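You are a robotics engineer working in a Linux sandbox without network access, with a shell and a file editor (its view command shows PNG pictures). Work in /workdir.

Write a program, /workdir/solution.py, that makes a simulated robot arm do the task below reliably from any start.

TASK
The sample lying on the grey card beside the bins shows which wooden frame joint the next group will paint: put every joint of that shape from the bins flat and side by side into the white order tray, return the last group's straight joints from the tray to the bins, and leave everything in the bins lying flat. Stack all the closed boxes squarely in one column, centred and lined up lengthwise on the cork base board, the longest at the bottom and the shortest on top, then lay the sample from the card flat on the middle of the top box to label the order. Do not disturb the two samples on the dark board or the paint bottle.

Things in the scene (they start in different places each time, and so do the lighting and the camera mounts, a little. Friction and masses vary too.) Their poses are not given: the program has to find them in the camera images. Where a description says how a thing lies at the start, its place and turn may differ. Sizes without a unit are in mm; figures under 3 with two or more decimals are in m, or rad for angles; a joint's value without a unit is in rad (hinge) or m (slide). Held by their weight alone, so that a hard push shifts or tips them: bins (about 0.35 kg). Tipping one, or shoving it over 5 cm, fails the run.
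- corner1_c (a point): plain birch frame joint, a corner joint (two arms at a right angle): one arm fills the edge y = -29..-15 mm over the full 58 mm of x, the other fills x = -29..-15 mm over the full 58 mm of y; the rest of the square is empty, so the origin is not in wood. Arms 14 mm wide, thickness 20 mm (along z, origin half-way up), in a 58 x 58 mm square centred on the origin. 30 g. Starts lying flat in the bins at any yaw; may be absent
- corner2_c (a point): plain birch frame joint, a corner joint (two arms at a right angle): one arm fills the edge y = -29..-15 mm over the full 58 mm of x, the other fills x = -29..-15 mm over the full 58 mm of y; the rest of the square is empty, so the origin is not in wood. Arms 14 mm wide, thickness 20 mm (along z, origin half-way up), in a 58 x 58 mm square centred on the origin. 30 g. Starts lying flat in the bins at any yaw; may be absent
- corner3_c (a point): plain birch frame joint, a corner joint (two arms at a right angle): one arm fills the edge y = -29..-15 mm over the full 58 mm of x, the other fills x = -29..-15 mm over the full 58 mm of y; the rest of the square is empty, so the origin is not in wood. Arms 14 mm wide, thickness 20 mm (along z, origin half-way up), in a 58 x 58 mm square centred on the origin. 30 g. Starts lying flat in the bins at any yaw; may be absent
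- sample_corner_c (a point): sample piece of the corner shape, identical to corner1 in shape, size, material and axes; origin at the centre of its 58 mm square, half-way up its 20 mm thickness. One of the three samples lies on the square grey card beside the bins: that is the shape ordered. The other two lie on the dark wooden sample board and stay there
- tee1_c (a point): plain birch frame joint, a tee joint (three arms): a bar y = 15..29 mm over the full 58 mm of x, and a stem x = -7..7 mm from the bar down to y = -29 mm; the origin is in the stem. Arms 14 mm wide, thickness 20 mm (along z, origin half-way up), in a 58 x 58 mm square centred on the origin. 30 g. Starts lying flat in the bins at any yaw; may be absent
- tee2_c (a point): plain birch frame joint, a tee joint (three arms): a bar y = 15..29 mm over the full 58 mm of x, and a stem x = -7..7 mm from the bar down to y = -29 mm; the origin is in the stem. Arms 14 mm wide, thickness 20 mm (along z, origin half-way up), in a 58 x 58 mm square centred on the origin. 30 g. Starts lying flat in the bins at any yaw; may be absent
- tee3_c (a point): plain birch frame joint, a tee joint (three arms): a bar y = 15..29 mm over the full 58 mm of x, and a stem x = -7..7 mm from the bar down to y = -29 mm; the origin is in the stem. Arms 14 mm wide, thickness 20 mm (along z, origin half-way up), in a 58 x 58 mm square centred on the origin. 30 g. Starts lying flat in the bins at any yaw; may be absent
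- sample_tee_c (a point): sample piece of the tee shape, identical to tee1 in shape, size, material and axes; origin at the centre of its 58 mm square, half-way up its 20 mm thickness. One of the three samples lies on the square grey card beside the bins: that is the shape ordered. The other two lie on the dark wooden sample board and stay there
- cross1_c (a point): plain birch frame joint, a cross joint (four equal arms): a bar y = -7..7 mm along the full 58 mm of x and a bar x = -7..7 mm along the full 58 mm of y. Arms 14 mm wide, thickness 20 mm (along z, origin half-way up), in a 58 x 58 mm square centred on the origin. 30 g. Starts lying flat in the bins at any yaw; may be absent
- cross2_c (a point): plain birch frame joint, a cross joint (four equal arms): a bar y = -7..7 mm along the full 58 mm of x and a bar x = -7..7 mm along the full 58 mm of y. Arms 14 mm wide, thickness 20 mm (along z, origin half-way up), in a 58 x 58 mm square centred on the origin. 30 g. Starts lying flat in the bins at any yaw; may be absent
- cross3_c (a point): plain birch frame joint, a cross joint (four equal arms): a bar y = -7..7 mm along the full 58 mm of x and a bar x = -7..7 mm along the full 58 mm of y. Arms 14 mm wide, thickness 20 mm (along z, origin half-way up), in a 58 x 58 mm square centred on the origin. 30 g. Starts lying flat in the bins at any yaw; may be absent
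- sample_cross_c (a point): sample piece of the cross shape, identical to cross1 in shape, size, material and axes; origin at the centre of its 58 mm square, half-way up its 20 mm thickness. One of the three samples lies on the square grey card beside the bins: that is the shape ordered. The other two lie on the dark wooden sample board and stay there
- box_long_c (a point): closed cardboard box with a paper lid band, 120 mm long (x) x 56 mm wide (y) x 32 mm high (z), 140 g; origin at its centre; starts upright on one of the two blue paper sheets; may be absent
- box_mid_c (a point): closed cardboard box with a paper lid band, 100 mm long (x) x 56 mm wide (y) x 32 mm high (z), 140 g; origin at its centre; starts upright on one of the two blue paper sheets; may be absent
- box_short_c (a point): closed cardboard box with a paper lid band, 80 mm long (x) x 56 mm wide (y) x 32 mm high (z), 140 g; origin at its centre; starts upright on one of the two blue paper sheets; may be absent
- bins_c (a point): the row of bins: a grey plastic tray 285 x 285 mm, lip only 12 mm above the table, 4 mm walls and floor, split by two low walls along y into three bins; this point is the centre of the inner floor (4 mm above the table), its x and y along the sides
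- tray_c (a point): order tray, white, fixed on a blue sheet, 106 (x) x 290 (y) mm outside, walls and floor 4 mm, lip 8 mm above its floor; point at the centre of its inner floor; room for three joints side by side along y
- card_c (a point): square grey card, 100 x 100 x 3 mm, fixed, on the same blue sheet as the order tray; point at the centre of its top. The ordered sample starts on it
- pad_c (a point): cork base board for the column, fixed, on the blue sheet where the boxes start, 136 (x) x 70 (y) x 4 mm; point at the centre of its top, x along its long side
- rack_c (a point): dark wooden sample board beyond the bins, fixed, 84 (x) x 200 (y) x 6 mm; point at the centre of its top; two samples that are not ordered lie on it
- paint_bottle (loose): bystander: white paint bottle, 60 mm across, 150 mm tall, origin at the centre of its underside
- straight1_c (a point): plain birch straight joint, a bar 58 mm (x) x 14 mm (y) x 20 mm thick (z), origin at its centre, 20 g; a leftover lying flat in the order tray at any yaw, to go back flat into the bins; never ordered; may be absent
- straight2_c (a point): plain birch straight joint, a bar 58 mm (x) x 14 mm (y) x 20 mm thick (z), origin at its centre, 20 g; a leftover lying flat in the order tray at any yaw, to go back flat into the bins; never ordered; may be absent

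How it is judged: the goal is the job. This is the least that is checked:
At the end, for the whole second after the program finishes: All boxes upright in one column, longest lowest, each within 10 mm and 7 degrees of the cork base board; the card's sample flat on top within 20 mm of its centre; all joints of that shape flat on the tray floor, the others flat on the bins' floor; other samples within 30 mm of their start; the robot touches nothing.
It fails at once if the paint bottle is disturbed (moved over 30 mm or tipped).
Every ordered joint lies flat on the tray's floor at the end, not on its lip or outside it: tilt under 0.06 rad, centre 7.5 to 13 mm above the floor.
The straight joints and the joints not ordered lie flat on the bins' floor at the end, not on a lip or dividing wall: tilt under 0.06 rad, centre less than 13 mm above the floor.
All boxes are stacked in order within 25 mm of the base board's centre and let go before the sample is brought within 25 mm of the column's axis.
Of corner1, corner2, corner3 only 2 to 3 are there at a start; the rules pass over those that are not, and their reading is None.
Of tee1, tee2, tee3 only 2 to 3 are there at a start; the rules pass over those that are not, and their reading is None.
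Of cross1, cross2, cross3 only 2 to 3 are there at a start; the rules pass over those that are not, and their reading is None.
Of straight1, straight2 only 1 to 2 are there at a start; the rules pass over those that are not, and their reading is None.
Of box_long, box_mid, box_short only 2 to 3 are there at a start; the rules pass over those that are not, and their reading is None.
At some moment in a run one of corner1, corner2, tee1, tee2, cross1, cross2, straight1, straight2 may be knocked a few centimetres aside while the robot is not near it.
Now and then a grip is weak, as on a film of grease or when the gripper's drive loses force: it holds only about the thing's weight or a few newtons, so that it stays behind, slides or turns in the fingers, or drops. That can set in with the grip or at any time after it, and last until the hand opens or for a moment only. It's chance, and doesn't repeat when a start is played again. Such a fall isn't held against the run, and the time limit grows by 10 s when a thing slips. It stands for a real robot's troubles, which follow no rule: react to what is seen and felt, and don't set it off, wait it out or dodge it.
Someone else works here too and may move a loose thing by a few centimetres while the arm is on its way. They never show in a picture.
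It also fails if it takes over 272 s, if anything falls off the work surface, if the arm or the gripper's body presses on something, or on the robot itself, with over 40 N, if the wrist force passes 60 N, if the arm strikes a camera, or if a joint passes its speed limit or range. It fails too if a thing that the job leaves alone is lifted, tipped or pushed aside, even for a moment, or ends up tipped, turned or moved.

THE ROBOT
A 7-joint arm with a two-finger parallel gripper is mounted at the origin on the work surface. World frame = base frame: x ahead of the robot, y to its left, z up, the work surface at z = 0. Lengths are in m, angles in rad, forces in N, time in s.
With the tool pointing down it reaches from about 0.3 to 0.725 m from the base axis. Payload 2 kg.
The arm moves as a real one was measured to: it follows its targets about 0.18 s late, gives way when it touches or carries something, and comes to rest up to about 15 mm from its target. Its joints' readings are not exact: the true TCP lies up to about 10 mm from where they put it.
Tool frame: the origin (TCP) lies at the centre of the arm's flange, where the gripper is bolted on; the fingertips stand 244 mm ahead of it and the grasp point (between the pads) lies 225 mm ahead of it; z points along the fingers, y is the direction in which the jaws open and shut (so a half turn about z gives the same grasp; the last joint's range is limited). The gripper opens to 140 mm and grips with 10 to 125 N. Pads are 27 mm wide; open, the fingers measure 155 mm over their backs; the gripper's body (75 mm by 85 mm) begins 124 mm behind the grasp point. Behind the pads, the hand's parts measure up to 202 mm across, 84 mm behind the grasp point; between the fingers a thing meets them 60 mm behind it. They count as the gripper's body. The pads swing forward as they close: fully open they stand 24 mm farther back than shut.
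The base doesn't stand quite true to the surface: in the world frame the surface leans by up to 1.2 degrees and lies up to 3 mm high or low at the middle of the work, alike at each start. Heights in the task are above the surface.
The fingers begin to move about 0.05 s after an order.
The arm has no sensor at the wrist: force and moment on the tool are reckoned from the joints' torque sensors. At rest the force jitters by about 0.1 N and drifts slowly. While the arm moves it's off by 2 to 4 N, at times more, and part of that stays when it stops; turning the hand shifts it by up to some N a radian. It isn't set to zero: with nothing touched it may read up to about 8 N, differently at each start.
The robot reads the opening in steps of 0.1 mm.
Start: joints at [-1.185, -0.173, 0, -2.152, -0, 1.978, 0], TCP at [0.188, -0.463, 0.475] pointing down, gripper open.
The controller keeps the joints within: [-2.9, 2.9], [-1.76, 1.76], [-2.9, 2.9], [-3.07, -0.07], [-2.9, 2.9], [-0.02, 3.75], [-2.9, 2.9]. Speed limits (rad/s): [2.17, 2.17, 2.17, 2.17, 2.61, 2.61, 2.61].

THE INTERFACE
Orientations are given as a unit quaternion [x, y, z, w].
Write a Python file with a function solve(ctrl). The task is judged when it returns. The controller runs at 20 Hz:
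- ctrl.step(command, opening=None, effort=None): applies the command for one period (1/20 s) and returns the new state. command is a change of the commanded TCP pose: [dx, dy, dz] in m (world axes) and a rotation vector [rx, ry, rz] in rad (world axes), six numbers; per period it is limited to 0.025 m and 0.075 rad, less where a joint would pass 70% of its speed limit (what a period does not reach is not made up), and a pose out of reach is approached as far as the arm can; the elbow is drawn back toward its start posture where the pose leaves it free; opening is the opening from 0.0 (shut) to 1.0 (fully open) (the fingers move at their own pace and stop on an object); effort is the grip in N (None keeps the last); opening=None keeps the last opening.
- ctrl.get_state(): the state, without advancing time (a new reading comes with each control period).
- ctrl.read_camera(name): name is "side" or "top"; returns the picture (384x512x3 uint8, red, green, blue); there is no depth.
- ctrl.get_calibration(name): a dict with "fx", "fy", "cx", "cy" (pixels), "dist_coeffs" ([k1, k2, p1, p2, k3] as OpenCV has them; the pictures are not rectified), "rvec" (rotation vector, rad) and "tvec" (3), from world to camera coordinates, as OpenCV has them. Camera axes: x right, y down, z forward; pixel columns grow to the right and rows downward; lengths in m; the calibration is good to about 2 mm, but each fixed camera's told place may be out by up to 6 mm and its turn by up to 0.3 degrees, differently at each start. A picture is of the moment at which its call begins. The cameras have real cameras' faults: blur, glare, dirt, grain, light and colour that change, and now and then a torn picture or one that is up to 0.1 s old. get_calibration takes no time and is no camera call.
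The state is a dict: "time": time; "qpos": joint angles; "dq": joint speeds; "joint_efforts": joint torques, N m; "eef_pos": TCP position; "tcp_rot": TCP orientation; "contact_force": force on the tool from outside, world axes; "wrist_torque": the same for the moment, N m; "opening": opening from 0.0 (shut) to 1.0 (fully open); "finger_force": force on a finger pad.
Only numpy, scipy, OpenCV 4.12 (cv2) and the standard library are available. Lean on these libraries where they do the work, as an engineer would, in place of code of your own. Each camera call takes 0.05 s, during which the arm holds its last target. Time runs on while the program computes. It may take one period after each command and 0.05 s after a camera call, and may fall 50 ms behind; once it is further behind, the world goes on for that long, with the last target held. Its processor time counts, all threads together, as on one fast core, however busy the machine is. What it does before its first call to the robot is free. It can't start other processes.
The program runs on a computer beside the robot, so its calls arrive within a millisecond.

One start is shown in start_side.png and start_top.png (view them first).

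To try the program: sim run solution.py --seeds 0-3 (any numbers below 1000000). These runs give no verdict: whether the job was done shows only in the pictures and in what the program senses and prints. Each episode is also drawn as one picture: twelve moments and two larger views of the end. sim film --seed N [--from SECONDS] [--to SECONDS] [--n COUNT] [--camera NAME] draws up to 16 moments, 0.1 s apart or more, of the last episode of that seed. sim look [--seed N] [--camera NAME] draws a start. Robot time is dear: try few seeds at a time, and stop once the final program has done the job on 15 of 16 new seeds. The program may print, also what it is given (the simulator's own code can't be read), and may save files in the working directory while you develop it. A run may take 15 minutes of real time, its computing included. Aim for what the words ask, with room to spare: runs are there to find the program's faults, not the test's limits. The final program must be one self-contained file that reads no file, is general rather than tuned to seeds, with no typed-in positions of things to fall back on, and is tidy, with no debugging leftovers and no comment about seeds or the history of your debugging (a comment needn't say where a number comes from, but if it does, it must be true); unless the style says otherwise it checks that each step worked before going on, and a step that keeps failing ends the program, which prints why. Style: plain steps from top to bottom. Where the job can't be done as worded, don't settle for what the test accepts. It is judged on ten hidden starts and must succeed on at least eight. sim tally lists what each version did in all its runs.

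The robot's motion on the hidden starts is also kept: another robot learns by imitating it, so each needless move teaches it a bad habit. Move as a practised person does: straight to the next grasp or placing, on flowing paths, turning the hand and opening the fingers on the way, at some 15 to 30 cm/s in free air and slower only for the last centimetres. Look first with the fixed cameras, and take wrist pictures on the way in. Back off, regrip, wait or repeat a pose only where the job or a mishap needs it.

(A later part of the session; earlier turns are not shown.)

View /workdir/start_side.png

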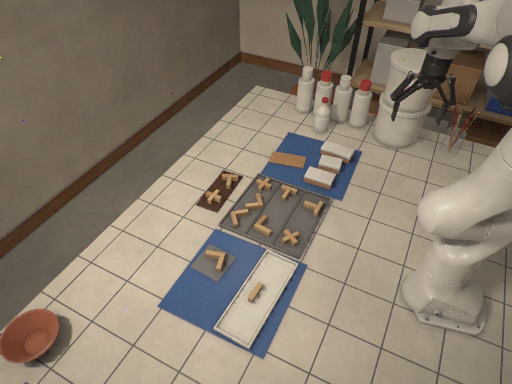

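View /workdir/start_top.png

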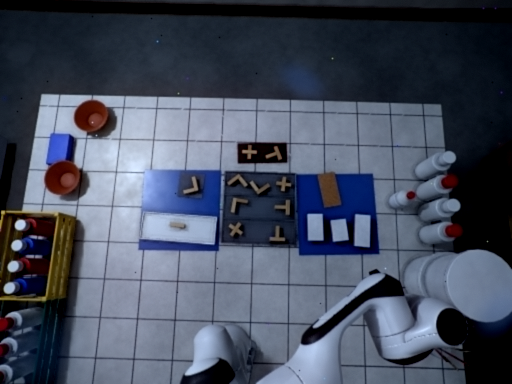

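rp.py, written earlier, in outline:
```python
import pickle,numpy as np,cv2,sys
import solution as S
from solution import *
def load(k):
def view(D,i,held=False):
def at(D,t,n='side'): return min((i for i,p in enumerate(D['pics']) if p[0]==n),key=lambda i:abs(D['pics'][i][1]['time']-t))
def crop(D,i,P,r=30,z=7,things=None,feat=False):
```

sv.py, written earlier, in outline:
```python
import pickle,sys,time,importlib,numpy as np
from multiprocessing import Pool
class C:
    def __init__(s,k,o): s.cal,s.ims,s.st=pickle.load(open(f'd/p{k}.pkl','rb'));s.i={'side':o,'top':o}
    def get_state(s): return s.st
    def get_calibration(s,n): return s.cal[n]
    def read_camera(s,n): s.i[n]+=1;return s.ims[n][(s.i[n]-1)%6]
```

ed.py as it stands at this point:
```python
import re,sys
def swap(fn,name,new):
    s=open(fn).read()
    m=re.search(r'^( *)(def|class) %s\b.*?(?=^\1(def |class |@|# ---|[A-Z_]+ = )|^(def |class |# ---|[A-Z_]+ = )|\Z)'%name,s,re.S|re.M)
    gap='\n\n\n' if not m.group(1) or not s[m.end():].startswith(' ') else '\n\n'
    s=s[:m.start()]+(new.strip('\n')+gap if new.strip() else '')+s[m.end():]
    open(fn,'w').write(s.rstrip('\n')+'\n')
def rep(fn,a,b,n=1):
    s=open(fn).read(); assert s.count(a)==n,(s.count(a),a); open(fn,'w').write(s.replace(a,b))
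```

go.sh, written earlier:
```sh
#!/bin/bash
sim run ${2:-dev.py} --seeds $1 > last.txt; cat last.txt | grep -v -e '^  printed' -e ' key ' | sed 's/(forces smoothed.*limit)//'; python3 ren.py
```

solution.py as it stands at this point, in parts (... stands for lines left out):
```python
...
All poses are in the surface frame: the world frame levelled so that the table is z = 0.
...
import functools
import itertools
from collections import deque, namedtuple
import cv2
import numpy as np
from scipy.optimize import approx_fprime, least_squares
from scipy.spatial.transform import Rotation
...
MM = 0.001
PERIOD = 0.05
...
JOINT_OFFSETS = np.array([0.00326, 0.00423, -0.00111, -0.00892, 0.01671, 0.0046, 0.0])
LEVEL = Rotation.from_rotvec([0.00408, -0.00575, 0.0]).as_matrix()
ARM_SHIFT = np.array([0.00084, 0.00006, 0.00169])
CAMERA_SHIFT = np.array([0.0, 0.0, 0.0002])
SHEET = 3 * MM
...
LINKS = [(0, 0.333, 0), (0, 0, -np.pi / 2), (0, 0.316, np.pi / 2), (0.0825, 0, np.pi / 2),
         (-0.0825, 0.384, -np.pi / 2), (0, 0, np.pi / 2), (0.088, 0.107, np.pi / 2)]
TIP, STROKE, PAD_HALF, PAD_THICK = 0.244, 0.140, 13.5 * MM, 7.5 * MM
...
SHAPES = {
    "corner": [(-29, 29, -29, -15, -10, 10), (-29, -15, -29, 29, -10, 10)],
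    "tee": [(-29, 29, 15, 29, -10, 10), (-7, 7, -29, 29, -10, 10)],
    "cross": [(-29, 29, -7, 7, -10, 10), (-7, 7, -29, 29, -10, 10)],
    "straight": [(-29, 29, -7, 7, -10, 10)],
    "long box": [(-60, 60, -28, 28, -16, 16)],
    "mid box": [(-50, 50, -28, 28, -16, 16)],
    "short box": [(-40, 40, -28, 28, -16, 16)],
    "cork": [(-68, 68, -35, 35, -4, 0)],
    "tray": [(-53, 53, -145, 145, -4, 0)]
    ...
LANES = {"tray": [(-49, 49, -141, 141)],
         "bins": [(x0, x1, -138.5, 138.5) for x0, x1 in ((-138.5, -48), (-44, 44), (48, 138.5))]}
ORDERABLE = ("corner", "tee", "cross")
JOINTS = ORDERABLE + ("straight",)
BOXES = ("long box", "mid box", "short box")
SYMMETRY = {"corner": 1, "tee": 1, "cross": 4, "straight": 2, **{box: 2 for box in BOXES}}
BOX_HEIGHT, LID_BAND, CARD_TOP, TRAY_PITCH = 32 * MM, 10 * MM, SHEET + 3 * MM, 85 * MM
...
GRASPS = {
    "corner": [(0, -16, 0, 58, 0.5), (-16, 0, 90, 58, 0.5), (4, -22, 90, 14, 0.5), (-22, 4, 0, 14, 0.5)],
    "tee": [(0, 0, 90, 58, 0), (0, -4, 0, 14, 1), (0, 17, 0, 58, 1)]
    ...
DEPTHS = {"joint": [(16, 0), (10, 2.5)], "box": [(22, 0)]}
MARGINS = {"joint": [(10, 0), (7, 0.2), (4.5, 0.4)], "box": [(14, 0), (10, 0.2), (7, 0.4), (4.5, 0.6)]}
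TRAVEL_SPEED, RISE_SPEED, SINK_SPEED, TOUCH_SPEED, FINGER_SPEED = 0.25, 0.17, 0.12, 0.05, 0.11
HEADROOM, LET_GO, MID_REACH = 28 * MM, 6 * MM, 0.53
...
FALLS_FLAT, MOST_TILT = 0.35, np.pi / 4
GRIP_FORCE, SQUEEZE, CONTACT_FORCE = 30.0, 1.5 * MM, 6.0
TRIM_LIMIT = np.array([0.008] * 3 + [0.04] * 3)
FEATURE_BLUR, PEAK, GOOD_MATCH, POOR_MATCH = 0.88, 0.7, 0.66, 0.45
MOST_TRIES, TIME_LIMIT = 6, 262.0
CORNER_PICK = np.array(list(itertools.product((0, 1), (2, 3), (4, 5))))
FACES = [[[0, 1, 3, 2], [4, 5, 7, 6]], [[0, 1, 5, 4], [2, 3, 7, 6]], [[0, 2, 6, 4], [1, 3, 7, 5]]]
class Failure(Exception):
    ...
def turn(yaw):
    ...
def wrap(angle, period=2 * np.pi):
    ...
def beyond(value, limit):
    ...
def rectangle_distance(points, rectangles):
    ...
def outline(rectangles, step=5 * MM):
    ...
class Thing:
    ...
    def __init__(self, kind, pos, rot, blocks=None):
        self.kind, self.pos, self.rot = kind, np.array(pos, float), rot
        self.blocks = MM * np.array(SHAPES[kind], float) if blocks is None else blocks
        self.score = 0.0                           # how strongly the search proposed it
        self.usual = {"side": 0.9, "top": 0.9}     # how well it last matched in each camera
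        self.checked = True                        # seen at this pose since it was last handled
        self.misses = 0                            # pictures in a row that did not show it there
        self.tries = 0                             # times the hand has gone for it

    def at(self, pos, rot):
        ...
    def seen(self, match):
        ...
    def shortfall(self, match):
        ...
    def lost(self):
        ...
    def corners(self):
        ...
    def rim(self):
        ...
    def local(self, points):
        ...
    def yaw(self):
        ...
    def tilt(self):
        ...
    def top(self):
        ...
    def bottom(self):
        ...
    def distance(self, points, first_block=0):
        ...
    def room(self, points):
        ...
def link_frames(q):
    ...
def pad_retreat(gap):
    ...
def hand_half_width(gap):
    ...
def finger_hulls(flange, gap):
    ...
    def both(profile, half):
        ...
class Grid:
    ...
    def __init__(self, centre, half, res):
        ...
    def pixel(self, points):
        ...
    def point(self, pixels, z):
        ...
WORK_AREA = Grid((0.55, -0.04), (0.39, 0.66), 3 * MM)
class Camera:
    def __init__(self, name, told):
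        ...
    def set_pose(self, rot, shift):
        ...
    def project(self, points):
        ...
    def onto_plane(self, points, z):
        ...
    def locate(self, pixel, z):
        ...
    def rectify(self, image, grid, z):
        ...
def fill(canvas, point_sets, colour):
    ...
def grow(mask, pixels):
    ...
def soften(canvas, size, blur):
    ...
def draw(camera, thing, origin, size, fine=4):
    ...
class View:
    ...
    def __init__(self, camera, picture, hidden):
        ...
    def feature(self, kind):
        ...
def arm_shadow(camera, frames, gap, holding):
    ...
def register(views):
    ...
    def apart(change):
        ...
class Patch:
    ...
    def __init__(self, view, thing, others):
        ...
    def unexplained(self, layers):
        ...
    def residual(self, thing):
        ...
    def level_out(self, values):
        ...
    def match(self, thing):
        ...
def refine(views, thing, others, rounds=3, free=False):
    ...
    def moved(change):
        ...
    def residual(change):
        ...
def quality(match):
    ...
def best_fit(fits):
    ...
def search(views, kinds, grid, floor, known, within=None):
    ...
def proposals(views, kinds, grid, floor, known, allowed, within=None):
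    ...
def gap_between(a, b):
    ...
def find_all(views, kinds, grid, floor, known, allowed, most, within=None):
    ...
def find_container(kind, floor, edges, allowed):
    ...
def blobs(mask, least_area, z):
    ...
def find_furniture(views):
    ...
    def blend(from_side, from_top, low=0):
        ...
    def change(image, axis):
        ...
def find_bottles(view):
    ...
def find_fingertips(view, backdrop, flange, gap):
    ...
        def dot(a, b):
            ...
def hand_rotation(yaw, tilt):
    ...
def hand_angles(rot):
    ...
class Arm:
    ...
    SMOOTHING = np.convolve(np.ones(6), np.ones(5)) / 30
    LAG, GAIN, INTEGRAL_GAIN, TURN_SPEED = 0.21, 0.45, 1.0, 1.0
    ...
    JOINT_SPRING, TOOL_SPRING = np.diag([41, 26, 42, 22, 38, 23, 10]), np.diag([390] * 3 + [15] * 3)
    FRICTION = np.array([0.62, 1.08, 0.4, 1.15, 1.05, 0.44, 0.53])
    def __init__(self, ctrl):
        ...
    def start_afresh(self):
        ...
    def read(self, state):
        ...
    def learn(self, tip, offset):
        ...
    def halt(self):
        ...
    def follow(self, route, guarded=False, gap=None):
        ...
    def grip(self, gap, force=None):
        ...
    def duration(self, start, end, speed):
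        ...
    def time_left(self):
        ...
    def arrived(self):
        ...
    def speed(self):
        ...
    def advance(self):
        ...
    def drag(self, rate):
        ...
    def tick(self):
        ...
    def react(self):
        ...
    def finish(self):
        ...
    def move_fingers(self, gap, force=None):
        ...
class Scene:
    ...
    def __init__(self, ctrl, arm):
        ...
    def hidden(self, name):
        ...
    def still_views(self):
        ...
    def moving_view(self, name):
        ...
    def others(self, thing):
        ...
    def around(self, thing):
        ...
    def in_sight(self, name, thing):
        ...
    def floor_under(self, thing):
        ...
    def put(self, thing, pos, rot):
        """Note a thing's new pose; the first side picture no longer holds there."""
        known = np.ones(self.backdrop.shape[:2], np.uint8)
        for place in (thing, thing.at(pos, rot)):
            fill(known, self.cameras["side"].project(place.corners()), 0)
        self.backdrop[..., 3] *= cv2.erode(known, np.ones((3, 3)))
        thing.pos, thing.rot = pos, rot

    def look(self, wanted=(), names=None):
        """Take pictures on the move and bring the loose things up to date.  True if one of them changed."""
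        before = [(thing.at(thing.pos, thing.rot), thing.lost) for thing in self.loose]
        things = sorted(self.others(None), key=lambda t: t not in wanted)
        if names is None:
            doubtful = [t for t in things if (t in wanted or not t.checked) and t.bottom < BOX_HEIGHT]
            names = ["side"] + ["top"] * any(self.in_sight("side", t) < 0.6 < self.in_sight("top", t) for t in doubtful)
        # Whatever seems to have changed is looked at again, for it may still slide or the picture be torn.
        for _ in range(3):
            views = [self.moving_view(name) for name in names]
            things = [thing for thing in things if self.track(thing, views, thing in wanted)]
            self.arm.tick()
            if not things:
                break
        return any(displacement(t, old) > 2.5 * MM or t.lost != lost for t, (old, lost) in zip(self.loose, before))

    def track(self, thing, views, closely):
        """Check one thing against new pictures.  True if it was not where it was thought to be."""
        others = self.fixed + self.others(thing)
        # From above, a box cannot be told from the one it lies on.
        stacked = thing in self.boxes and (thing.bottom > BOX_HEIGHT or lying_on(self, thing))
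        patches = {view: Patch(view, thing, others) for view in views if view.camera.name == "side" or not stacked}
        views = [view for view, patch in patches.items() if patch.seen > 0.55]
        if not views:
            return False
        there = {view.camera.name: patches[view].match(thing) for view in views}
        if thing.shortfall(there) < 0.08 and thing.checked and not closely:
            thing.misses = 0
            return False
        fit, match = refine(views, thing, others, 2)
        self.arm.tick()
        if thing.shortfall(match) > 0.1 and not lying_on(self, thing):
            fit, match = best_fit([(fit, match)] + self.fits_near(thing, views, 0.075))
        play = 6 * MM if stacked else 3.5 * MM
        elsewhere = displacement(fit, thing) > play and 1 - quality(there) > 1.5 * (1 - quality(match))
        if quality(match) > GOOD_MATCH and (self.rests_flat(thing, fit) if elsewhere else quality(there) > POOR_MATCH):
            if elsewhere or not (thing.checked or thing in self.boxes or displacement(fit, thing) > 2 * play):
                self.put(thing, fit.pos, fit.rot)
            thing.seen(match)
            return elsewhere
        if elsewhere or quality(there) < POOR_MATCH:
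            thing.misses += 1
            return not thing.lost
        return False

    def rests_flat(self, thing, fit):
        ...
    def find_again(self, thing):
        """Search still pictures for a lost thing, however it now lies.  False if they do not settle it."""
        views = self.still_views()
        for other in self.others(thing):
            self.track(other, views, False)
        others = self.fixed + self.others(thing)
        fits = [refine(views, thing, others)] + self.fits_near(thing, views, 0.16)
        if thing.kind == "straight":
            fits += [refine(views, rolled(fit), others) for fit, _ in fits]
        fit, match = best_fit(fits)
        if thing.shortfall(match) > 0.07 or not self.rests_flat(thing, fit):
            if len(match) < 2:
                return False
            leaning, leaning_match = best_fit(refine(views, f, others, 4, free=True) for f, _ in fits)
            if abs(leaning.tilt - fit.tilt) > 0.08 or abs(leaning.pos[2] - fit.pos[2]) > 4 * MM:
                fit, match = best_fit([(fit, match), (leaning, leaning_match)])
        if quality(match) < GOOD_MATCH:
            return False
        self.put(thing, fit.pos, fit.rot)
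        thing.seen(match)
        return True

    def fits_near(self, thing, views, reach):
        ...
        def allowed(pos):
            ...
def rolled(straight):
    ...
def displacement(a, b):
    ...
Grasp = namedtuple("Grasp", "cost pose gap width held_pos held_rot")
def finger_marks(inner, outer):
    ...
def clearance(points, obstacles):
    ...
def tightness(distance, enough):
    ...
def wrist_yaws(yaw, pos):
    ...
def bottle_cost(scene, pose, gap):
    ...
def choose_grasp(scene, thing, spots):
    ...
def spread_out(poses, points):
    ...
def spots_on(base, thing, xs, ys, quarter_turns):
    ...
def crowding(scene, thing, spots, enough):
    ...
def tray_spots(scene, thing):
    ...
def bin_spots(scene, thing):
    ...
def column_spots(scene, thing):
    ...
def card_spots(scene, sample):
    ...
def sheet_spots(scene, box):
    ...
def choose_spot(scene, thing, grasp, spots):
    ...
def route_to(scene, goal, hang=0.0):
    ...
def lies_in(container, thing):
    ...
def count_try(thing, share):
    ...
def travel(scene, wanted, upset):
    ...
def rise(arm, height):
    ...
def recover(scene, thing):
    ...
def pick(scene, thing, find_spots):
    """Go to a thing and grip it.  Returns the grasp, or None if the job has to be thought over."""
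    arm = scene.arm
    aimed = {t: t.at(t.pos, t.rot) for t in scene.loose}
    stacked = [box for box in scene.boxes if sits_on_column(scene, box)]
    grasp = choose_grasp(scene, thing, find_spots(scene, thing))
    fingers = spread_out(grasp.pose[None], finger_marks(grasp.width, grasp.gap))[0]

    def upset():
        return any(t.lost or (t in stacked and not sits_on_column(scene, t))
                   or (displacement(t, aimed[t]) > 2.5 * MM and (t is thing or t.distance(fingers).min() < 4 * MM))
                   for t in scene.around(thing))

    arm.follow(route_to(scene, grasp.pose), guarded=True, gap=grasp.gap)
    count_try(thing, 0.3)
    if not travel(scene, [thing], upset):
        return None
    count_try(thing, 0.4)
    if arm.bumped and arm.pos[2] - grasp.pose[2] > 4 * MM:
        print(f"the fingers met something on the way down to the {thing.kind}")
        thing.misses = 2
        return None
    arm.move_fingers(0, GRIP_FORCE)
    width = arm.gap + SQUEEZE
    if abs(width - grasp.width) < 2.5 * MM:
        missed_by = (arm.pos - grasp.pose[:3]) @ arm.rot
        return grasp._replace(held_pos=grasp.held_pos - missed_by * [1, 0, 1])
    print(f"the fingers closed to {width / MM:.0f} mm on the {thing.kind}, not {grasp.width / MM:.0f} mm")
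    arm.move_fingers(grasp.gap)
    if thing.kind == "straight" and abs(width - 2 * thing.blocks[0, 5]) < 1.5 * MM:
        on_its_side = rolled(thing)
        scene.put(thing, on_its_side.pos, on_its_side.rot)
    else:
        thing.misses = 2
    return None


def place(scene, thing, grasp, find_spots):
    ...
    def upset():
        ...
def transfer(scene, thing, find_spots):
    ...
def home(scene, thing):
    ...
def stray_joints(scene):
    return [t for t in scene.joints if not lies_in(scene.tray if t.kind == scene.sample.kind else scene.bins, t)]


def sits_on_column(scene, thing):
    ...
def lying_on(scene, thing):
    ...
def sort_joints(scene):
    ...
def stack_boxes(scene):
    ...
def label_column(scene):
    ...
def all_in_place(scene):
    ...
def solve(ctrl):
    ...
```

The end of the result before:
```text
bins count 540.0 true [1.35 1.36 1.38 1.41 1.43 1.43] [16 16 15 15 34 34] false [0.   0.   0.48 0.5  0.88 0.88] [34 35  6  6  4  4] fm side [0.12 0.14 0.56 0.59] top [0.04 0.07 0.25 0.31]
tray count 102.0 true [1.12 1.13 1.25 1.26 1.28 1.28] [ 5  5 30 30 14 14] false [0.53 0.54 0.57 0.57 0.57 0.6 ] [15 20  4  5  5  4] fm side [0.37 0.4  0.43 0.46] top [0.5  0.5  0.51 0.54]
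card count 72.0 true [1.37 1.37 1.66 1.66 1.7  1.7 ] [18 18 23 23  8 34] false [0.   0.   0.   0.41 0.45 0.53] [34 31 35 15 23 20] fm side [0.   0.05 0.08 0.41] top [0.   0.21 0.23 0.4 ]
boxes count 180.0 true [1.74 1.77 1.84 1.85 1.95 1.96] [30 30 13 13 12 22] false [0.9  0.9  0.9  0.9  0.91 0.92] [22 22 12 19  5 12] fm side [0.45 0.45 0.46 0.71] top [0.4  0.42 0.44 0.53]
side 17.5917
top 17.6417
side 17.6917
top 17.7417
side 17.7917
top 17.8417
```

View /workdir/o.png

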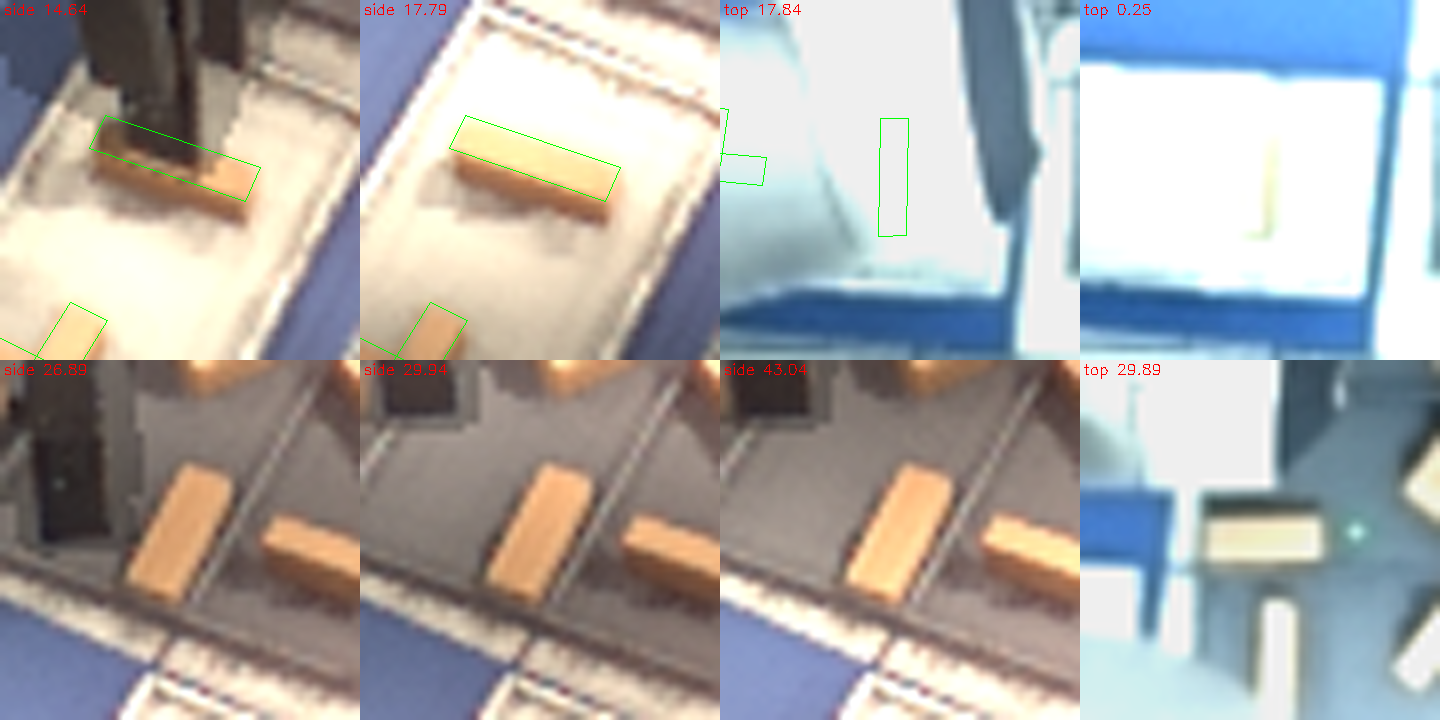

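```bash
cd /workdir && export OPENBLAS_NUM_THREADS=1 && cat > b5.py <<'EOF'
from rp import *
import sv
from multiprocessing import Pool
def ratio(views,t,o):
    r=[]
    for vs in([views[0]],[views[1]],views):
        a=refine(vs,t,o)[1];b=refine(vs,rolled(t),o)[1]
        r.append(np.prod([(1-b[n])/(1-a[n]) for n in a if n in b]) if a else np.nan)
    return r
def run(k):
    c=sv.C(k,0);sc=Scene(c,Arm(c));views=sc.still_views()
    return [ratio(views,t,sc.fixed+sc.others(t)) for t in sc.joints if t.kind=='straight']
if __name__=='__main__':
    with Pool(4) as p: o=np.array(sum(p.map(run,range(36)),[]))
    print(np.nanpercentile(o,[0,10,25,50,75],axis=0))
    for k,ts in(('s11',(29.9,34,38.6,43)),('s5',(37,52.8,66.5)),('s10',(23.7,53)),('s7',(52.6,)),('s6',(29.3,54.2))):
        D=load(k)
        for t in ts:
            i=at(D,t);T=[Thing(*a[:3]) for a in D['pics'][i][3]];views=[view(D,i),view(D,at(D,t,'top'))]
            if k=='s5' and t>60: T=[a for a in D['T'] if a.kind in JOINTS]
            print(k,t,[(a.pos.round(2)[:2],np.round(ratio(views,a,[b for b in T if b is not a]),2)) for a in T if a.kind=='straight'])
EOF
python3 b5.py
```

```text
[[0.51 0.39 0.26]
 [0.72 0.47 0.42]
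 [1.04 0.53 0.73]
 [2.1  0.65 1.56]
 [4.8  0.79 2.43]]
s11 29.9 [(array([0.51, 0.11]), array([0.3, nan, 0.3])), (array([0.45, 0.1 ]), array([1.15,  nan, 1.15]))]
s11 34 [(array([0.51, 0.11]), array([0.29,  nan, 0.29])), (array([0.45, 0.1 ]), array([1.23,  nan, 1.23]))]
s11 38.6 [(array([0.51, 0.11]), array([0.29,  nan, 0.29])), (array([0.45, 0.1 ]), array([1.15,  nan, 1.15]))]
s11 43 [(array([0.51, 0.11]), array([0.3, nan, 0.3])), (array([0.45, 0.1 ]), array([1.19,  nan, 1.19]))]
s5 37 [(array([0.54, 0.1 ]), array([0.98, 1.39, 1.95]))]
s5 52.8 [(array([0.54, 0.1 ]), array([1.12, 1.37, 2.08]))]
s5 66.5 [(array([0.55, 0.07]), array([1.38, 1.28, 2.21]))]
s10 23.7 [(array([0.41, 0.1 ]), array([1.08,  nan, 1.08]))]
s10 53 [(array([0.41, 0.1 ]), array([0.97, 0.66, 0.73]))]
s7 52.6 [(array([ 0.43, -0.05]), array([0.96, 0.97, 0.9 ])), (array([ 0.62, -0.05]), array([1.14, 0.42, 0.74]))]
s6 29.3 [(array([ 0.42, -0.15]), array([nan, 0.8, 0.8]))]
s6 54.2 [(array([ 0.42, -0.15]), array([0.88, 0.62, 1.11]))]
```

```bash
cd /workdir && export OPENBLAS_NUM_THREADS=1 && cat > e6.py <<'EOF'
from ed import *
f='solution.py'
rep(f,'''        if thing.kind == "straight":
            fits += [refine(views, rolled(fit), others) for fit, _ in fits]
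''','')
swap(f,'rolled','''
def on_its_side(straight):
    """A straight joint rolled a quarter turn, the way round at which the arm can tilt towards its top."""
    rot = turn(straight.yaw)
    sense = np.sign((rot[:, 1] @ straight.pos) * (np.linalg.norm(straight.pos[:2]) - MID_REACH - 0.04))
    rot = rot @ Rotation.from_rotvec([sense * np.pi / 2, 0, 0]).as_matrix()
    return straight.pos + [0, 0, straight.bottom - straight.at(straight.pos, rot).bottom], rot
''')
rep(f,"""        self.tries = 0                             # times the hand has gone for it
""","""        self.tries = 0                             # times the hand has gone for it
        self.may_have_rolled = False               # a straight joint on its side looks just like a flat one
""")
rep(f,"""        on_its_side = rolled(thing)
        scene.put(thing, on_its_side.pos, on_its_side.rot)
""","""        scene.put(thing, *on_its_side(thing))
        thing.may_have_rolled = True
""")
rep(f,"""        missed_by = (arm.pos""","""        thing.may_have_rolled &= grasp.width > 20 * MM
        missed_by = (arm.pos""")
rep(f,"""        thing.misses = 2


def transfer""","""        thing.misses, thing.may_have_rolled = 2, thing.kind == "straight"


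def transfer""")
rep(f,"""            if elsewhere or not (thing.checked or thing in self.boxes or displacement(fit, thing) > 2 * play):
                self.put(thing, fit.pos, fit.rot)
            thing.seen(match)
""","""            keep = not elsewhere and (thing.checked or thing in self.boxes or displacement(fit, thing) > 2 * play)
            self.accept(thing, thing if keep else fit, match)
""")
rep(f,"""        self.put(thing, fit.pos, fit.rot)
        thing.seen(match)
        return True
""","""        self.accept(thing, fit, match)
        return True
""")
rep(f,'''    def look(self''','''    def accept(self, thing, fit, match):
        thing.may_have_rolled |= thing.kind == "straight" and displacement(thing, fit) > 15 * MM
        if fit is not thing:
            self.put(thing, fit.pos, fit.rot)
        thing.seen(match)

    def look(self''')
rep(f,"""    return [t for t in scene.joints if not lies_in(scene.tray if t.kind == scene.sample.kind else scene.bins, t)]""",
"""    return [t for t in scene.joints
            if t.may_have_rolled or not lies_in(scene.tray if t.kind == scene.sample.kind else scene.bins, t)]""")
EOF
python3 e6.py && echo '{"joint":0.7,"box":0.4,"sample":0.6}' > inject.json && ./go.sh 11-14; for k in 11 12 13 14; do echo == $k; grep -v "miss 0 first" r/s$k.txt; done
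```

```text
seed 11: ran (97.17 s, 2.07 s of it while the program computed)
  peaks : {'wrist_N': 22.85, 'joint_speed': 0.69}; upsets: ['cross1 knocked at 33.1 s']
    1.2 ordered: cross
    7.4 the cross slipped out of the fingers
    13.1 the straight slipped out of the fingers
    22.3 the straight slipped out of the fingers
    25.1 the fingers met something on the way down to the straight
    28.0 the fingers closed to 20 mm on the straight, not 14 mm
    54.6 the cross slipped out of the fingers
    69.8 the mid box slipped out of the fingers
    87.8 the cross slipped out of the fingers
    94.9 done: everything is in its place
seed 12: ran (42.95 s, 2.1 s of it while the program computed)
  peaks : {'wrist_N': 12.05, 'joint_speed': 0.5}; upsets: ['tee1 knocked at 15.1 s']
    1.2 ordered: tee
    6.6 the tee slipped out of the fingers
    9.8 the straight slipped out of the fingers
    18.3 the tee slipped out of the fingers
    24.1 the straight slipped out of the fingers
    41.0 stopped: the tee cannot be found
seed 13: ran (63.99 s, 1.74 s of it while the program computed)
  peaks : {'wrist_N': 7.02, 'joint_speed': 0.52}; upsets: ['corner1 knocked at 48.4 s']
    1.2 ordered: cross
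    5.0 the straight slipped out of the fingers
    23.4 the cross slipped out of the fingers
    29.7 the long box slipped out of the fingers
    44.7 the short box slipped out of the fingers
    62.0 done: everything is in its place
seed 14: ran (41.17 s, 0.97 s of it while the program computed)
  peaks : {'wrist_N': 13.35, 'joint_speed': 0.51}
    1.0 ordered: cross
    11.7 the cross slipped out of the fingers
    39.5 done: everything is in its place
seed 11 drawn, picture: /workdir/pics/film_57_11.png
seed 12 drawn, picture: /workdir/pics/film_57_12.png
seed 13 drawn, picture: /workdir/pics/film_57_13.png
seed 14 drawn, picture: /workdir/pics/film_57_14.png
4 run
== 11
  1.22 PRINT ordered: cross
  1.22 pick cross [546.7  88.   14. ] tilt 0.00
  5.42   got w 56.1 gap 78.0 cost 4.1 err [ 0.8  0.7 -0.8] yaw -0.75 -0.00 off [ 0.8 -4.4] 2 
  6.47   INJECT drop at [506.9 178.8  63.5]
  7.38 PRINT the cross slipped out of the fingers
  7.38 recover cross [469.9 254.4  17. ] tilt 0.00 {'side': 0.9, 'top': 0.81}
  8.53   find_again True
  8.53   recovered cross [530.9 226.2  13. ] tilt 0.00 {'side': 0.9, 'top': 0.77}
  8.53 pick straight [450.8 396.9  17. ] tilt 0.00
 10.53   got w 12.3 gap 34.0 cost 0.8 err [ 0.6  0.4 -1. ] yaw 0.42 -0.00 off [ 0.6 -4.2] 2 
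 12.32   INJECT drop at [456.3 113.4  63.4]
 13.12 PRINT the straight slipped out of the fingers
 13.12 recover straight [452.3  90.7  14. ] tilt 0.00 {'side': 0.9, 'top': 0.9}
 14.43   find_again True
 14.43   recovered straight [459.4  95.2  14. ] tilt 0.00 {'side': 0.97, 'top': 0.9}
 14.43 pick straight [459.4  95.2  14. ] tilt 0.00
 16.07   got w 12.4 gap 34.0 cost 0.0 err [ 0.4 -0.3 -1.8] yaw 0.05 -0.00 off [ 0.1 -3.8] 3 
 17.73   open at [453.3  91.8   6.4] err [-0.  -0.1  0. ] 
 18.02 pick straight [443.9 222.7  17. ] tilt 0.00
 20.32   got w 12.3 gap 34.0 cost 0.1 err [0.6 0.4 0.1] yaw 0.08 -0.00 off [ 0.3 -4.7] 4 
 21.43   INJECT drop at [511.1 134.4  65.7]
 22.32 PRINT the straight slipped out of the fingers
 22.32 recover straight [544.6  94.2  14. ] tilt 0.00 {'side': 0.9, 'top': 0.84}
 23.77   find_again True
 23.77   recovered straight [535.   59.8  14. ] tilt 0.00 {'side': 0.98, 'top': 0.84}
 23.77 pick straight [535.   59.8  14. ] tilt 0.00
 25.07 PRINT the fingers met something on the way down to the straight
 25.07 recover straight [535.   59.8  14. ] tilt 0.00 {'side': 0.98, 'top': 0.84}
 26.43   find_again True
 26.43   recovered straight [536.   59.6  14. ] tilt 0.00 {'side': 0.97, 'top': 0.84}
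 26.43 pick straight [536.   59.6  14. ] tilt 0.00
 27.98 PRINT the fingers closed to 20 mm on the straight, not 14 mm
 27.98   open at [536.8  59.    6.6] err [ -9.7 -36.3  -1.6] 
 28.12 pick straight [536.   59.6  11. ] tilt 1.57
 31.43   got w 55.3 gap 72.0 cost 60.0 err [-0.5  1.4  3.7] yaw 1.71 0.44 off [ 0.3 -3.2] 7 bump
 34.27   open at [457.2  57.1  19. ] err [ 2.9 -1.1  2.9] 
 34.58 pick straight [454.3  55.9  14. ] tilt 0.00
 35.98   track cross [653.5  95.2  14. ] d [18.   6.9  0. ] dyaw -2.0 miss 0  ['side', 'top'] {'side': 0.98, 'top': 0.87}
 37.02   got w 56.2 gap 78.0 cost 6.8 err [-1.5  2.2 -0.2] yaw 1.61 0.00 off [ 0.5 -3.4] 8 
 38.67   open at [454.3  58.9  11.6] err [0.1 0.7 0.7] 
 38.98 pick straight [454.3  55.9  14. ] tilt 0.00
 39.58 pick straight [449.7  59.4  14. ] tilt 0.00
 41.98   track straight [452.8  57.   14. ] d [ 3.1 -2.5  0. ] dyaw 4.7 miss 0  ['side'] {'side': 0.96, 'top': 0.84}
 42.23 pick straight [452.8  57.   14. ] tilt 0.00
 44.02   got w 12.3 gap 23.0 cost 8.1 err [ 1.9 -0.7  0.2] yaw -0.04 -0.00 off [ 0.6 -3.5] 9 
 46.02   open at [550.6  70.2   8.4] err [ 1.9 -1.1  0.1] 
 46.33 pick cross [653.5  95.2  14. ] tilt 0.00
 48.48   got w 56.1 gap 78.0 cost 3.3 err [ 2.   1.2 -0. ] yaw 0.33 -0.00 off [ 0.4 -3.1] 9 
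 51.08   open at [447.5 226.7  14.5] err [ 2.7 -1.   0.3] 
 51.38 pick cross [530.9 226.2  13. ] tilt 0.00
 53.48   got w 56.4 gap 78.0 cost 0.4 err [ 3.7 -2.8 -0.1] yaw -0.09 -0.00 off [ 0.4 -3.2] 9 
 54.58 PRINT the cross slipped out of the fingers
 54.58 recover cross [530.9 226.2  13. ] tilt 0.00 {'side': 0.84, 'top': 0.77}
 55.73   find_again False
 58.27   find_again True
 58.27   recovered cross [529.8 224.7  13. ] tilt 0.00 {'side': 0.9, 'top': 0.75}
 58.27 pick cross [529.8 224.7  13. ] tilt 0.00
 61.38   got w 56.4 gap 78.0 cost 0.3 err [ 2.7  0.5 -0.5] yaw -0.08 -0.00 off [ 0.5 -3.1] 10 
 63.48   open at [447.9 313.3   7.6] err [ 2.5  0.6 -0. ] 
 63.77 pick mid box [ 461.3 -219.    19. ] tilt 0.00
 67.83   got w 54.6 gap 84.0 cost 0.2 err [ 2.6 -0.2  0.3] yaw 0.02 -0.00 off [ 1.  -3.4] 12 
 69.42   INJECT drop at [ 630.5 -333.3   61.4]
 69.83 PRINT the mid box slipped out of the fingers
 69.83 recover mid box [ 633.2 -340.5   23. ] tilt 0.00 {'side': 0.9, 'top': 0.88}
 71.21   find_again True
 71.21   recovered mid box [ 637.4 -341.8   23. ] tilt 0.00 {'side': 0.93, 'top': 0.88}
 71.21 pick mid box [ 637.4 -341.8   23. ] tilt 0.00
 73.01   got w 54.8 gap 84.0 cost 0.2 err [ 2.4 -0.4 -0.3] yaw -0.12 -0.00 off [ 1.3 -3.5] 13 
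 74.61   open at [ 635.8 -336.6   14. ] err [ 1.4 -0.1 -0.1] 
 74.91 pick short box [ 459.1 -404.3   19. ] tilt 0.00
 77.61   got w 54.6 gap 84.0 cost 0.3 err [ 2.3 -0.4  0.6] yaw -0.04 -0.00 off [ 1.8 -4.2] 14 
 79.11   INJECT drop at [ 629.5 -334.1   82.4]
 79.56   open at [ 636.7 -334.    60.4] err [ 2.3  2.4 13.3] bump
 79.86 pick cross [620.4 344.7  16. ] tilt 0.00
 84.31   got w 56.3 gap 78.0 cost 0.4 err [2.2 0.3 0.8] yaw 0.07 -0.00 off [ 0.  -2.3] 15 
 86.86   INJECT drop at [ 630.4 -124.9  100.9]
 87.76 PRINT the cross slipped out of the fingers
 87.76 recover cross [ 628.9 -212.3   13. ] tilt 0.00 {'side': 0.9, 'top': 0.86}
 88.76   find_again True
 88.76   recovered cross [ 641.5 -191.5   13. ] tilt 0.00 {'side': 0.86, 'top': 0.86}
 88.76 pick cross [ 641.5 -191.5   13. ] tilt 0.00
 90.81   got w 56.4 gap 72.0 cost 0.7 err [ 2.3 -1.2  0.3] yaw 0.01 -0.00 off [ 1.3 -3.5] 15 
 92.96   open at [ 635.7 -337.3   72.5] err [ 1.4 -0.9  0.1] 
 94.86 PRINT done: everything is in its place
 94.86 maxerr 21.1
== 12
  1.22 PRINT ordered: tee
  1.22 pick tee [419.9 -11.6  14. ] tilt 0.00
  4.82   got w 56.5 gap 72.0 cost 1.8 err [ 1.6  0.2 -1. ] yaw -0.02 -0.00 off [-0.3  1.7] 2 
  5.72   INJECT drop at [419.9  45.3  57.1]
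  6.62 PRINT the tee slipped out of the fingers
  6.62 pick straight [403.3 292.2  17. ] tilt 0.00
  8.72   got w 12.3 gap 34.0 cost 1.6 err [ 0.6  0.3 -0.3] yaw -0.59 0.00 off [-1.   1.8] 4 
  9.82 PRINT the straight slipped out of the fingers
  9.82 recover tee [413.6 134.3  14. ] tilt 0.00 {'side': 0.9, 'top': 0.89}
 10.94   find_again False
 13.55   find_again True
 13.55   recovered tee [420.2 145.8  19.6] tilt 0.30 {'side': 0.95, 'top': 0.9}
 13.55 pick tee [596.9 -24.3  14. ] tilt 0.00
 16.20   got w 56.2 gap 78.0 cost 3.1 err [ 0.6 -0.3 -1. ] yaw -0.16 -0.00 off [-1.1  1.6] 6 
 17.35   INJECT drop at [548.2  90.5  59. ]
 17.70   track tee [427.8 162.3  14. ] d [0. 0. 0.] dyaw 0.0 miss 1  ['side'] {'side': 0.98, 'top': 0.9}
 17.75   track tee [420.2 145.8  19.6] d [0. 0. 0.] dyaw 0.0 miss 1  ['side'] {'side': 0.95, 'top': 0.9}
 18.30 PRINT the tee slipped out of the fingers
 18.30 pick straight [400.8 292.   17. ] tilt 0.00
 18.75   track tee [427.8 162.3  14. ] d [0. 0. 0.] dyaw 0.0 miss 2  ['side'] {'side': 0.98, 'top': 0.9}
 18.80   track tee [420.2 145.8  19.6] d [0. 0. 0.] dyaw 0.0 miss 2  ['side'] {'side': 0.95, 'top': 0.9}
 19.45   track straight [398.1 294.3  17. ] d [-2.7  2.3  0. ] dyaw -0.6 miss 0  ['side', 'top'] {'side': 0.99, 'top': 0.9}
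 19.75   track tee [507.  175.5  14. ] d [0. 0. 0.] dyaw 0.0 miss 3 first ['side', 'top'] {'side': 0.9, 'top': 0.89}
 19.80   track tee [420.2 145.8  19.6] d [0. 0. 0.] dyaw 0.0 miss 3  ['side', 'top'] {'side': 0.95, 'top': 0.9}
 20.00   track corner [514.4 161.1  14. ] d [0. 0. 0.] dyaw 0.0 miss 1  ['side', 'top'] {'side': 0.96, 'top': 0.9}
 20.45   track corner [514.4 161.1  14. ] d [0. 0. 0.] dyaw 0.0 miss 2  ['side', 'top'] {'side': 0.96, 'top': 0.9}
 20.50 pick straight [398.1 294.3  17. ] tilt 0.00
 21.05   track tee [507.  175.5  14. ] d [0. 0. 0.] dyaw 0.0 miss 4 first ['side', 'top'] {'side': 0.9, 'top': 0.89}
 21.10   track tee [420.2 145.8  19.6] d [0. 0. 0.] dyaw 0.0 miss 4  ['side', 'top'] {'side': 0.95, 'top': 0.9}
 21.30   track corner [514.4 161.1  14. ] d [0. 0. 0.] dyaw 0.0 miss 3  ['side', 'top'] {'side': 0.96, 'top': 0.9}
 21.90   track tee [507.  175.5  14. ] d [0. 0. 0.] dyaw 0.0 miss 5 first ['side', 'top'] {'side': 0.9, 'top': 0.89}
 22.05   track tee [427.8 162.3  14. ] d [0. 0. 0.] dyaw 0.0 miss 3  ['side', 'top'] {'side': 0.98, 'top': 0.9}
 22.10   track tee [420.2 145.8  19.6] d [0. 0. 0.] dyaw 0.0 miss 5  ['side', 'top'] {'side': 0.95, 'top': 0.9}
 22.30   track corner [514.4 161.1  14. ] d [0. 0. 0.] dyaw 0.0 miss 4  ['side', 'top'] {'side': 0.96, 'top': 0.9}
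 22.70   got w 12.3 gap 34.0 cost 1.0 err [ 0.3  0.1 -0.1] yaw -0.58 0.00 off [-1.1  1.8] 9 
 23.65   track tee [507.  175.5  14. ] d [0. 0. 0.] dyaw 0.0 miss 6 first ['side', 'top'] {'side': 0.9, 'top': 0.89}
 23.70   track tee [420.2 145.8  19.6] d [0. 0. 0.] dyaw 0.0 miss 6  ['side', 'top'] {'side': 0.95, 'top': 0.9}
 23.90   track corner [514.4 161.1  14. ] d [0. 0. 0.] dyaw 0.0 miss 5  ['side', 'top'] {'side': 0.96, 'top': 0.9}
 24.05 PRINT the straight slipped out of the fingers
 24.05 recover straight [398.1 294.3  17. ] tilt 0.00 {'side': 0.9, 'top': 0.9}
 25.20   track corner [514.4 161.1  14. ] d [0. 0. 0.] dyaw 0.0 miss 6  ['side', 'top'] {'side': 0.96, 'top': 0.9}
 25.36   find_again True
 25.36   recovered straight [399.8 292.2  17. ] tilt 0.00 {'side': 0.98, 'top': 0.9}
 25.36 pick straight [399.8 292.2  17. ] tilt 0.00
 26.51   track tee [507.  175.5  14. ] d [0. 0. 0.] dyaw 0.0 miss 7 first ['side', 'top'] {'side': 0.9, 'top': 0.89}
 26.66   track tee [427.8 162.3  14. ] d [0. 0. 0.] dyaw 0.0 miss 4  ['side', 'top'] {'side': 0.98, 'top': 0.9}
 26.71   track tee [420.2 145.8  19.6] d [0. 0. 0.] dyaw 0.0 miss 7  ['side', 'top'] {'side': 0.95, 'top': 0.9}
 26.91   track corner [514.4 161.1  14. ] d [0. 0. 0.] dyaw 0.0 miss 7  ['side', 'top'] {'side': 0.96, 'top': 0.9}
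 27.31   got w 12.4 gap 34.0 cost 1.2 err [-0.3  1.8 -1.8] yaw -0.59 0.00 off [-1.3  1.9] 11 
 28.31   track tee [507.  175.5  14. ] d [0. 0. 0.] dyaw 0.0 miss 8 first ['side', 'top'] {'side': 0.9, 'top': 0.89}
 28.36   track tee [420.2 145.8  19.6] d [0. 0. 0.] dyaw 0.0 miss 8  ['side', 'top'] {'side': 0.95, 'top': 0.9}
 28.56   track corner [514.4 161.1  14. ] d [0. 0. 0.] dyaw 0.0 miss 8  ['side', 'top'] {'side': 0.96, 'top': 0.9}
 29.41   open at [514.6  86.3  30. ] err [ 4.   1.1 23.7] bump
 29.71 recover tee [507.  175.5  14. ] tilt 0.00 {'side': 0.9, 'top': 0.89}
 31.26   track tee [427.8 162.3  14. ] d [0. 0. 0.] dyaw 0.0 miss 5  ['side', 'top'] {'side': 0.98, 'top': 0.9}
 31.31   track tee [420.2 145.8  19.6] d [0. 0. 0.] dyaw 0.0 miss 9  ['side', 'top'] {'side': 0.95, 'top': 0.9}
 31.51   track corner [514.4 161.1  14. ] d [0. 0. 0.] dyaw 0.0 miss 9  ['side', 'top'] {'side': 0.96, 'top': 0.9}
 31.96   find_again False
 33.91   track tee [427.8 162.3  14. ] d [0. 0. 0.] dyaw 0.0 miss 6  ['side', 'top'] {'side': 0.98, 'top': 0.9}
 33.96   track tee [420.2 145.8  19.6] d [0. 0. 0.] dyaw 0.0 miss 10  ['side', 'top'] {'side': 0.95, 'top': 0.9}
 34.27   find_again False
 37.07   track tee [427.8 162.3  14. ] d [0. 0. 0.] dyaw 0.0 miss 7  ['side', 'top'] {'side': 0.98, 'top': 0.9}
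 37.12   track tee [420.2 145.8  19.6] d [0. 0. 0.] dyaw 0.0 miss 11  ['side', 'top'] {'side': 0.95, 'top': 0.9}
 37.37   find_again False
 40.57   track tee [427.8 162.3  14. ] d [0. 0. 0.] dyaw 0.0 miss 8  ['side', 'top'] {'side': 0.98, 'top': 0.9}
 40.62   track tee [420.2 145.8  19.6] d [0. 0. 0.] dyaw 0.0 miss 12  ['side', 'top'] {'side': 0.95, 'top': 0.9}
 40.82   track corner [514.4 161.1  14. ] d [0. 0. 0.] dyaw 0.0 miss 10  ['side', 'top'] {'side': 0.96, 'top': 0.9}
 40.96   find_again False
 40.96 PRINT stopped: the tee cannot be found
 40.96 maxerr 12.5
== 13
  1.23 PRINT ordered: cross
  1.23 pick straight [ 419.3 -376.2   17. ] tilt 0.00
  3.88   got w 12.3 gap 34.0 cost 3.5 err [-0.2  0.   0. ] yaw -2.10 0.00 off [ 0.4 -1.5] 2 
  4.97 PRINT the straight slipped out of the fingers
  4.97 recover straight [ 419.3 -376.2   17. ] tilt 0.00 {'side': 0.9, 'top': 0.89}
  6.14   find_again True
  6.14   recovered straight [ 416.4 -374.4   17. ] tilt 0.00 {'side': 0.96, 'top': 0.89}
  6.14 pick straight [ 416.4 -374.4   17. ] tilt 0.00
  7.99   got w 12.4 gap 34.0 cost 2.7 err [ 0.  -0.5 -1.2] yaw -2.09 0.00 off [ 0.1 -2. ] 4 
 10.89   open at [431.3 -43.    7. ] err [0.5 0.  0.1] 
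 11.19 pick cross [439.   35.4  14. ] tilt 0.00
 14.59   got w 56.4 gap 67.0 cost 5.4 err [ 1.1 -0.3 -0.3] yaw 0.10 -0.00 off [-0.6 -1.2] 5 
 17.49   open at [ 424.4 -289.2    8. ] err [-0.2 -0.7  0.1] 
 17.79 pick cross [611.3 -58.8  14. ] tilt 0.00
 20.59   got w 12.0 gap 34.0 cost 10.7 err [0.5 0.5 0.5] yaw 0.47 -0.00 off [-0.9 -1.5] 7 
 22.49   INJECT drop at [ 426.7 -330.8   72. ]
 23.39 PRINT the cross slipped out of the fingers
 23.39 pick long box [481.7 281.1  19. ] tilt 0.00
 27.84   got w 54.6 gap 84.0 cost 0.2 err [0.4 0.2 0.5] yaw 0.06 -0.00 off [-0.  -0.6] 9 
 28.79   INJECT drop at [527.2 272.1  78. ]
 29.69 PRINT the long box slipped out of the fingers
 29.69 recover long box [609.1 264.6  23. ] tilt 0.00 {'side': 0.9, 'top': 0.9}
 31.19   find_again True
 31.19   recovered long box [550.1 252.2  19. ] tilt 0.00 {'side': 0.96, 'top': 0.9}
 31.19 pick long box [550.1 252.2  19. ] tilt 0.00
 33.24   got w 54.9 gap 84.0 cost 0.7 err [ 0.7  0.4 -0.8] yaw -0.16 0.00 off [ 0.  -0.6] 10 
 35.24   open at [637.9 264.5  13.1] err [ 0.2 -1.1 -0.6] 
 35.54 pick mid box [461. 191.  19.] tilt 0.00
 38.24   got w 54.6 gap 84.0 cost 0.3 err [2.3 1.1 0.3] yaw 0.03 -0.00 off [-0.1 -0.7] 11 
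 40.54   open at [639.6 266.7  47. ] err [0.2 0.8 0.3] 
 40.84 pick short box [472.9 370.4  19. ] tilt 0.00
 43.59   got w 54.6 gap 84.0 cost 0.5 err [0.8 0.8 1.1] yaw -0.03 0.00 off [-0.1 -0.3] 11 
 44.74 PRINT the short box slipped out of the fingers
 44.74 recover short box [472.9 370.4  19. ] tilt 0.00 {'side': 0.9, 'top': 0.75}
 45.99   track straight [431.2 -52.1  14. ] d [-0.6 -9.2  0. ] dyaw 0.9 miss 0  ['side', 'top'] {'side': 0.98, 'top': 0.77}
 46.20   find_again True
 46.20   recovered short box [472.9 371.8  19. ] tilt 0.00 {'side': 0.97, 'top': 0.75}
 46.20 pick short box [472.9 371.8  19. ] tilt 0.00
 48.25   got w 54.7 gap 84.0 cost 0.4 err [ 0.2  1.7 -1.7] yaw -0.02 0.00 off [-0.  -0.2] 11 
 50.55   open at [638.1 264.3  76.5] err [ 0.8 -1.3 -0.2] 
 50.85 pick cross [ 582.5 -415.    16. ] tilt 0.00
 51.65   track straight [431.  -43.6  14. ] d [-0.3  8.5  0. ] dyaw -2.5 miss 0  ['side'] {'side': 0.98, 'top': 0.77}
 54.00   track corner [620.1 -84.2  14. ] d [10.4 62.9  0. ] dyaw 1.1 miss 0  ['side'] {'side': 0.98, 'top': 0.94}
 55.45   got w 56.3 gap 78.0 cost 0.4 err [-0.3  0.4  0.5] yaw 0.03 -0.00 off [ 0.4 -1.2] 15 
 59.70   open at [636.6 266.3 104.5] err [-0.2  0.8 -0.1] 
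 61.30 recover mid box [637.1 265.5  55. ] tilt 0.00 {'side': 0.9, 'top': 0.9}
 62.04   find_again True
 62.04   recovered mid box [638.  268.2  55. ] tilt 0.00 {'side': 0.88, 'top': 0.9}
 62.04 PRINT done: everything is in its place
 62.04 maxerr 18.6
== 14
  1.02 PRINT ordered: cross
  1.02 pick straight [ 462.7 -228.1   17. ] tilt 0.00
  4.08   got w 12.4 gap 34.0 cost 1.2 err [ 0.9  0.5 -0.9] yaw -1.34 0.00 off [-0.4 -0.6] 3 
  6.53   open at [464.1 -14.4   7.3] err [0.7 0.3 0.1] 
  6.83 pick cross [558.7   1.   14. ] tilt 0.00
  9.32   got w 56.1 gap 78.0 cost 4.3 err [0.8 0.  0.6] yaw -0.76 -0.00 off [-0.9  0.1] 4 
 10.88   INJECT drop at [ 471.5 -198.8   70.2]
 11.72 PRINT the cross slipped out of the fingers
 11.72 pick cross [561.7 -86.4  14. ] tilt 0.00
 14.18   got w 56.1 gap 78.0 cost 4.3 err [ 0.9 -0.2  0.7] yaw 0.72 -0.00 off [-0.8  0.6] 6 
 16.77   open at [ 450.7 -317.3   15.1] err [-0.4 -0.7  0.2] 
 17.07 pick long box [456.9 223.3  19. ] tilt 0.00
 21.07   got w 54.6 gap 84.0 cost 0.3 err [0.4 0.6 0.2] yaw -0.12 0.00 off [-1.7  1.1] 8 
 23.43   open at [622.4 321.4  14.9] err [-0.7  0.5  0.2] 
 23.73 pick mid box [459.3 408.1  19. ] tilt 0.00
 26.38   got w 54.6 gap 84.0 cost 0.3 err [0.6 0.4 1.1] yaw -0.14 0.00 off [-2.4  0.4] 10 
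 28.62   open at [624.4 318.3  47.5] err [ 1.1 -2.5  0. ] 
 28.93 pick cross [ 619.4 -336.8   16. ] tilt 0.00
 33.38   got w 56.3 gap 78.0 cost 0.5 err [-0.   0.8  1.3] yaw 0.02 -0.00 off [0.2 1.4] 13 
 37.52   open at [622.3 321.8  73.6] err [-0.4  0.9  0.1] 
 39.52 PRINT done: everything is in its place
 39.52 maxerr 14.3
```

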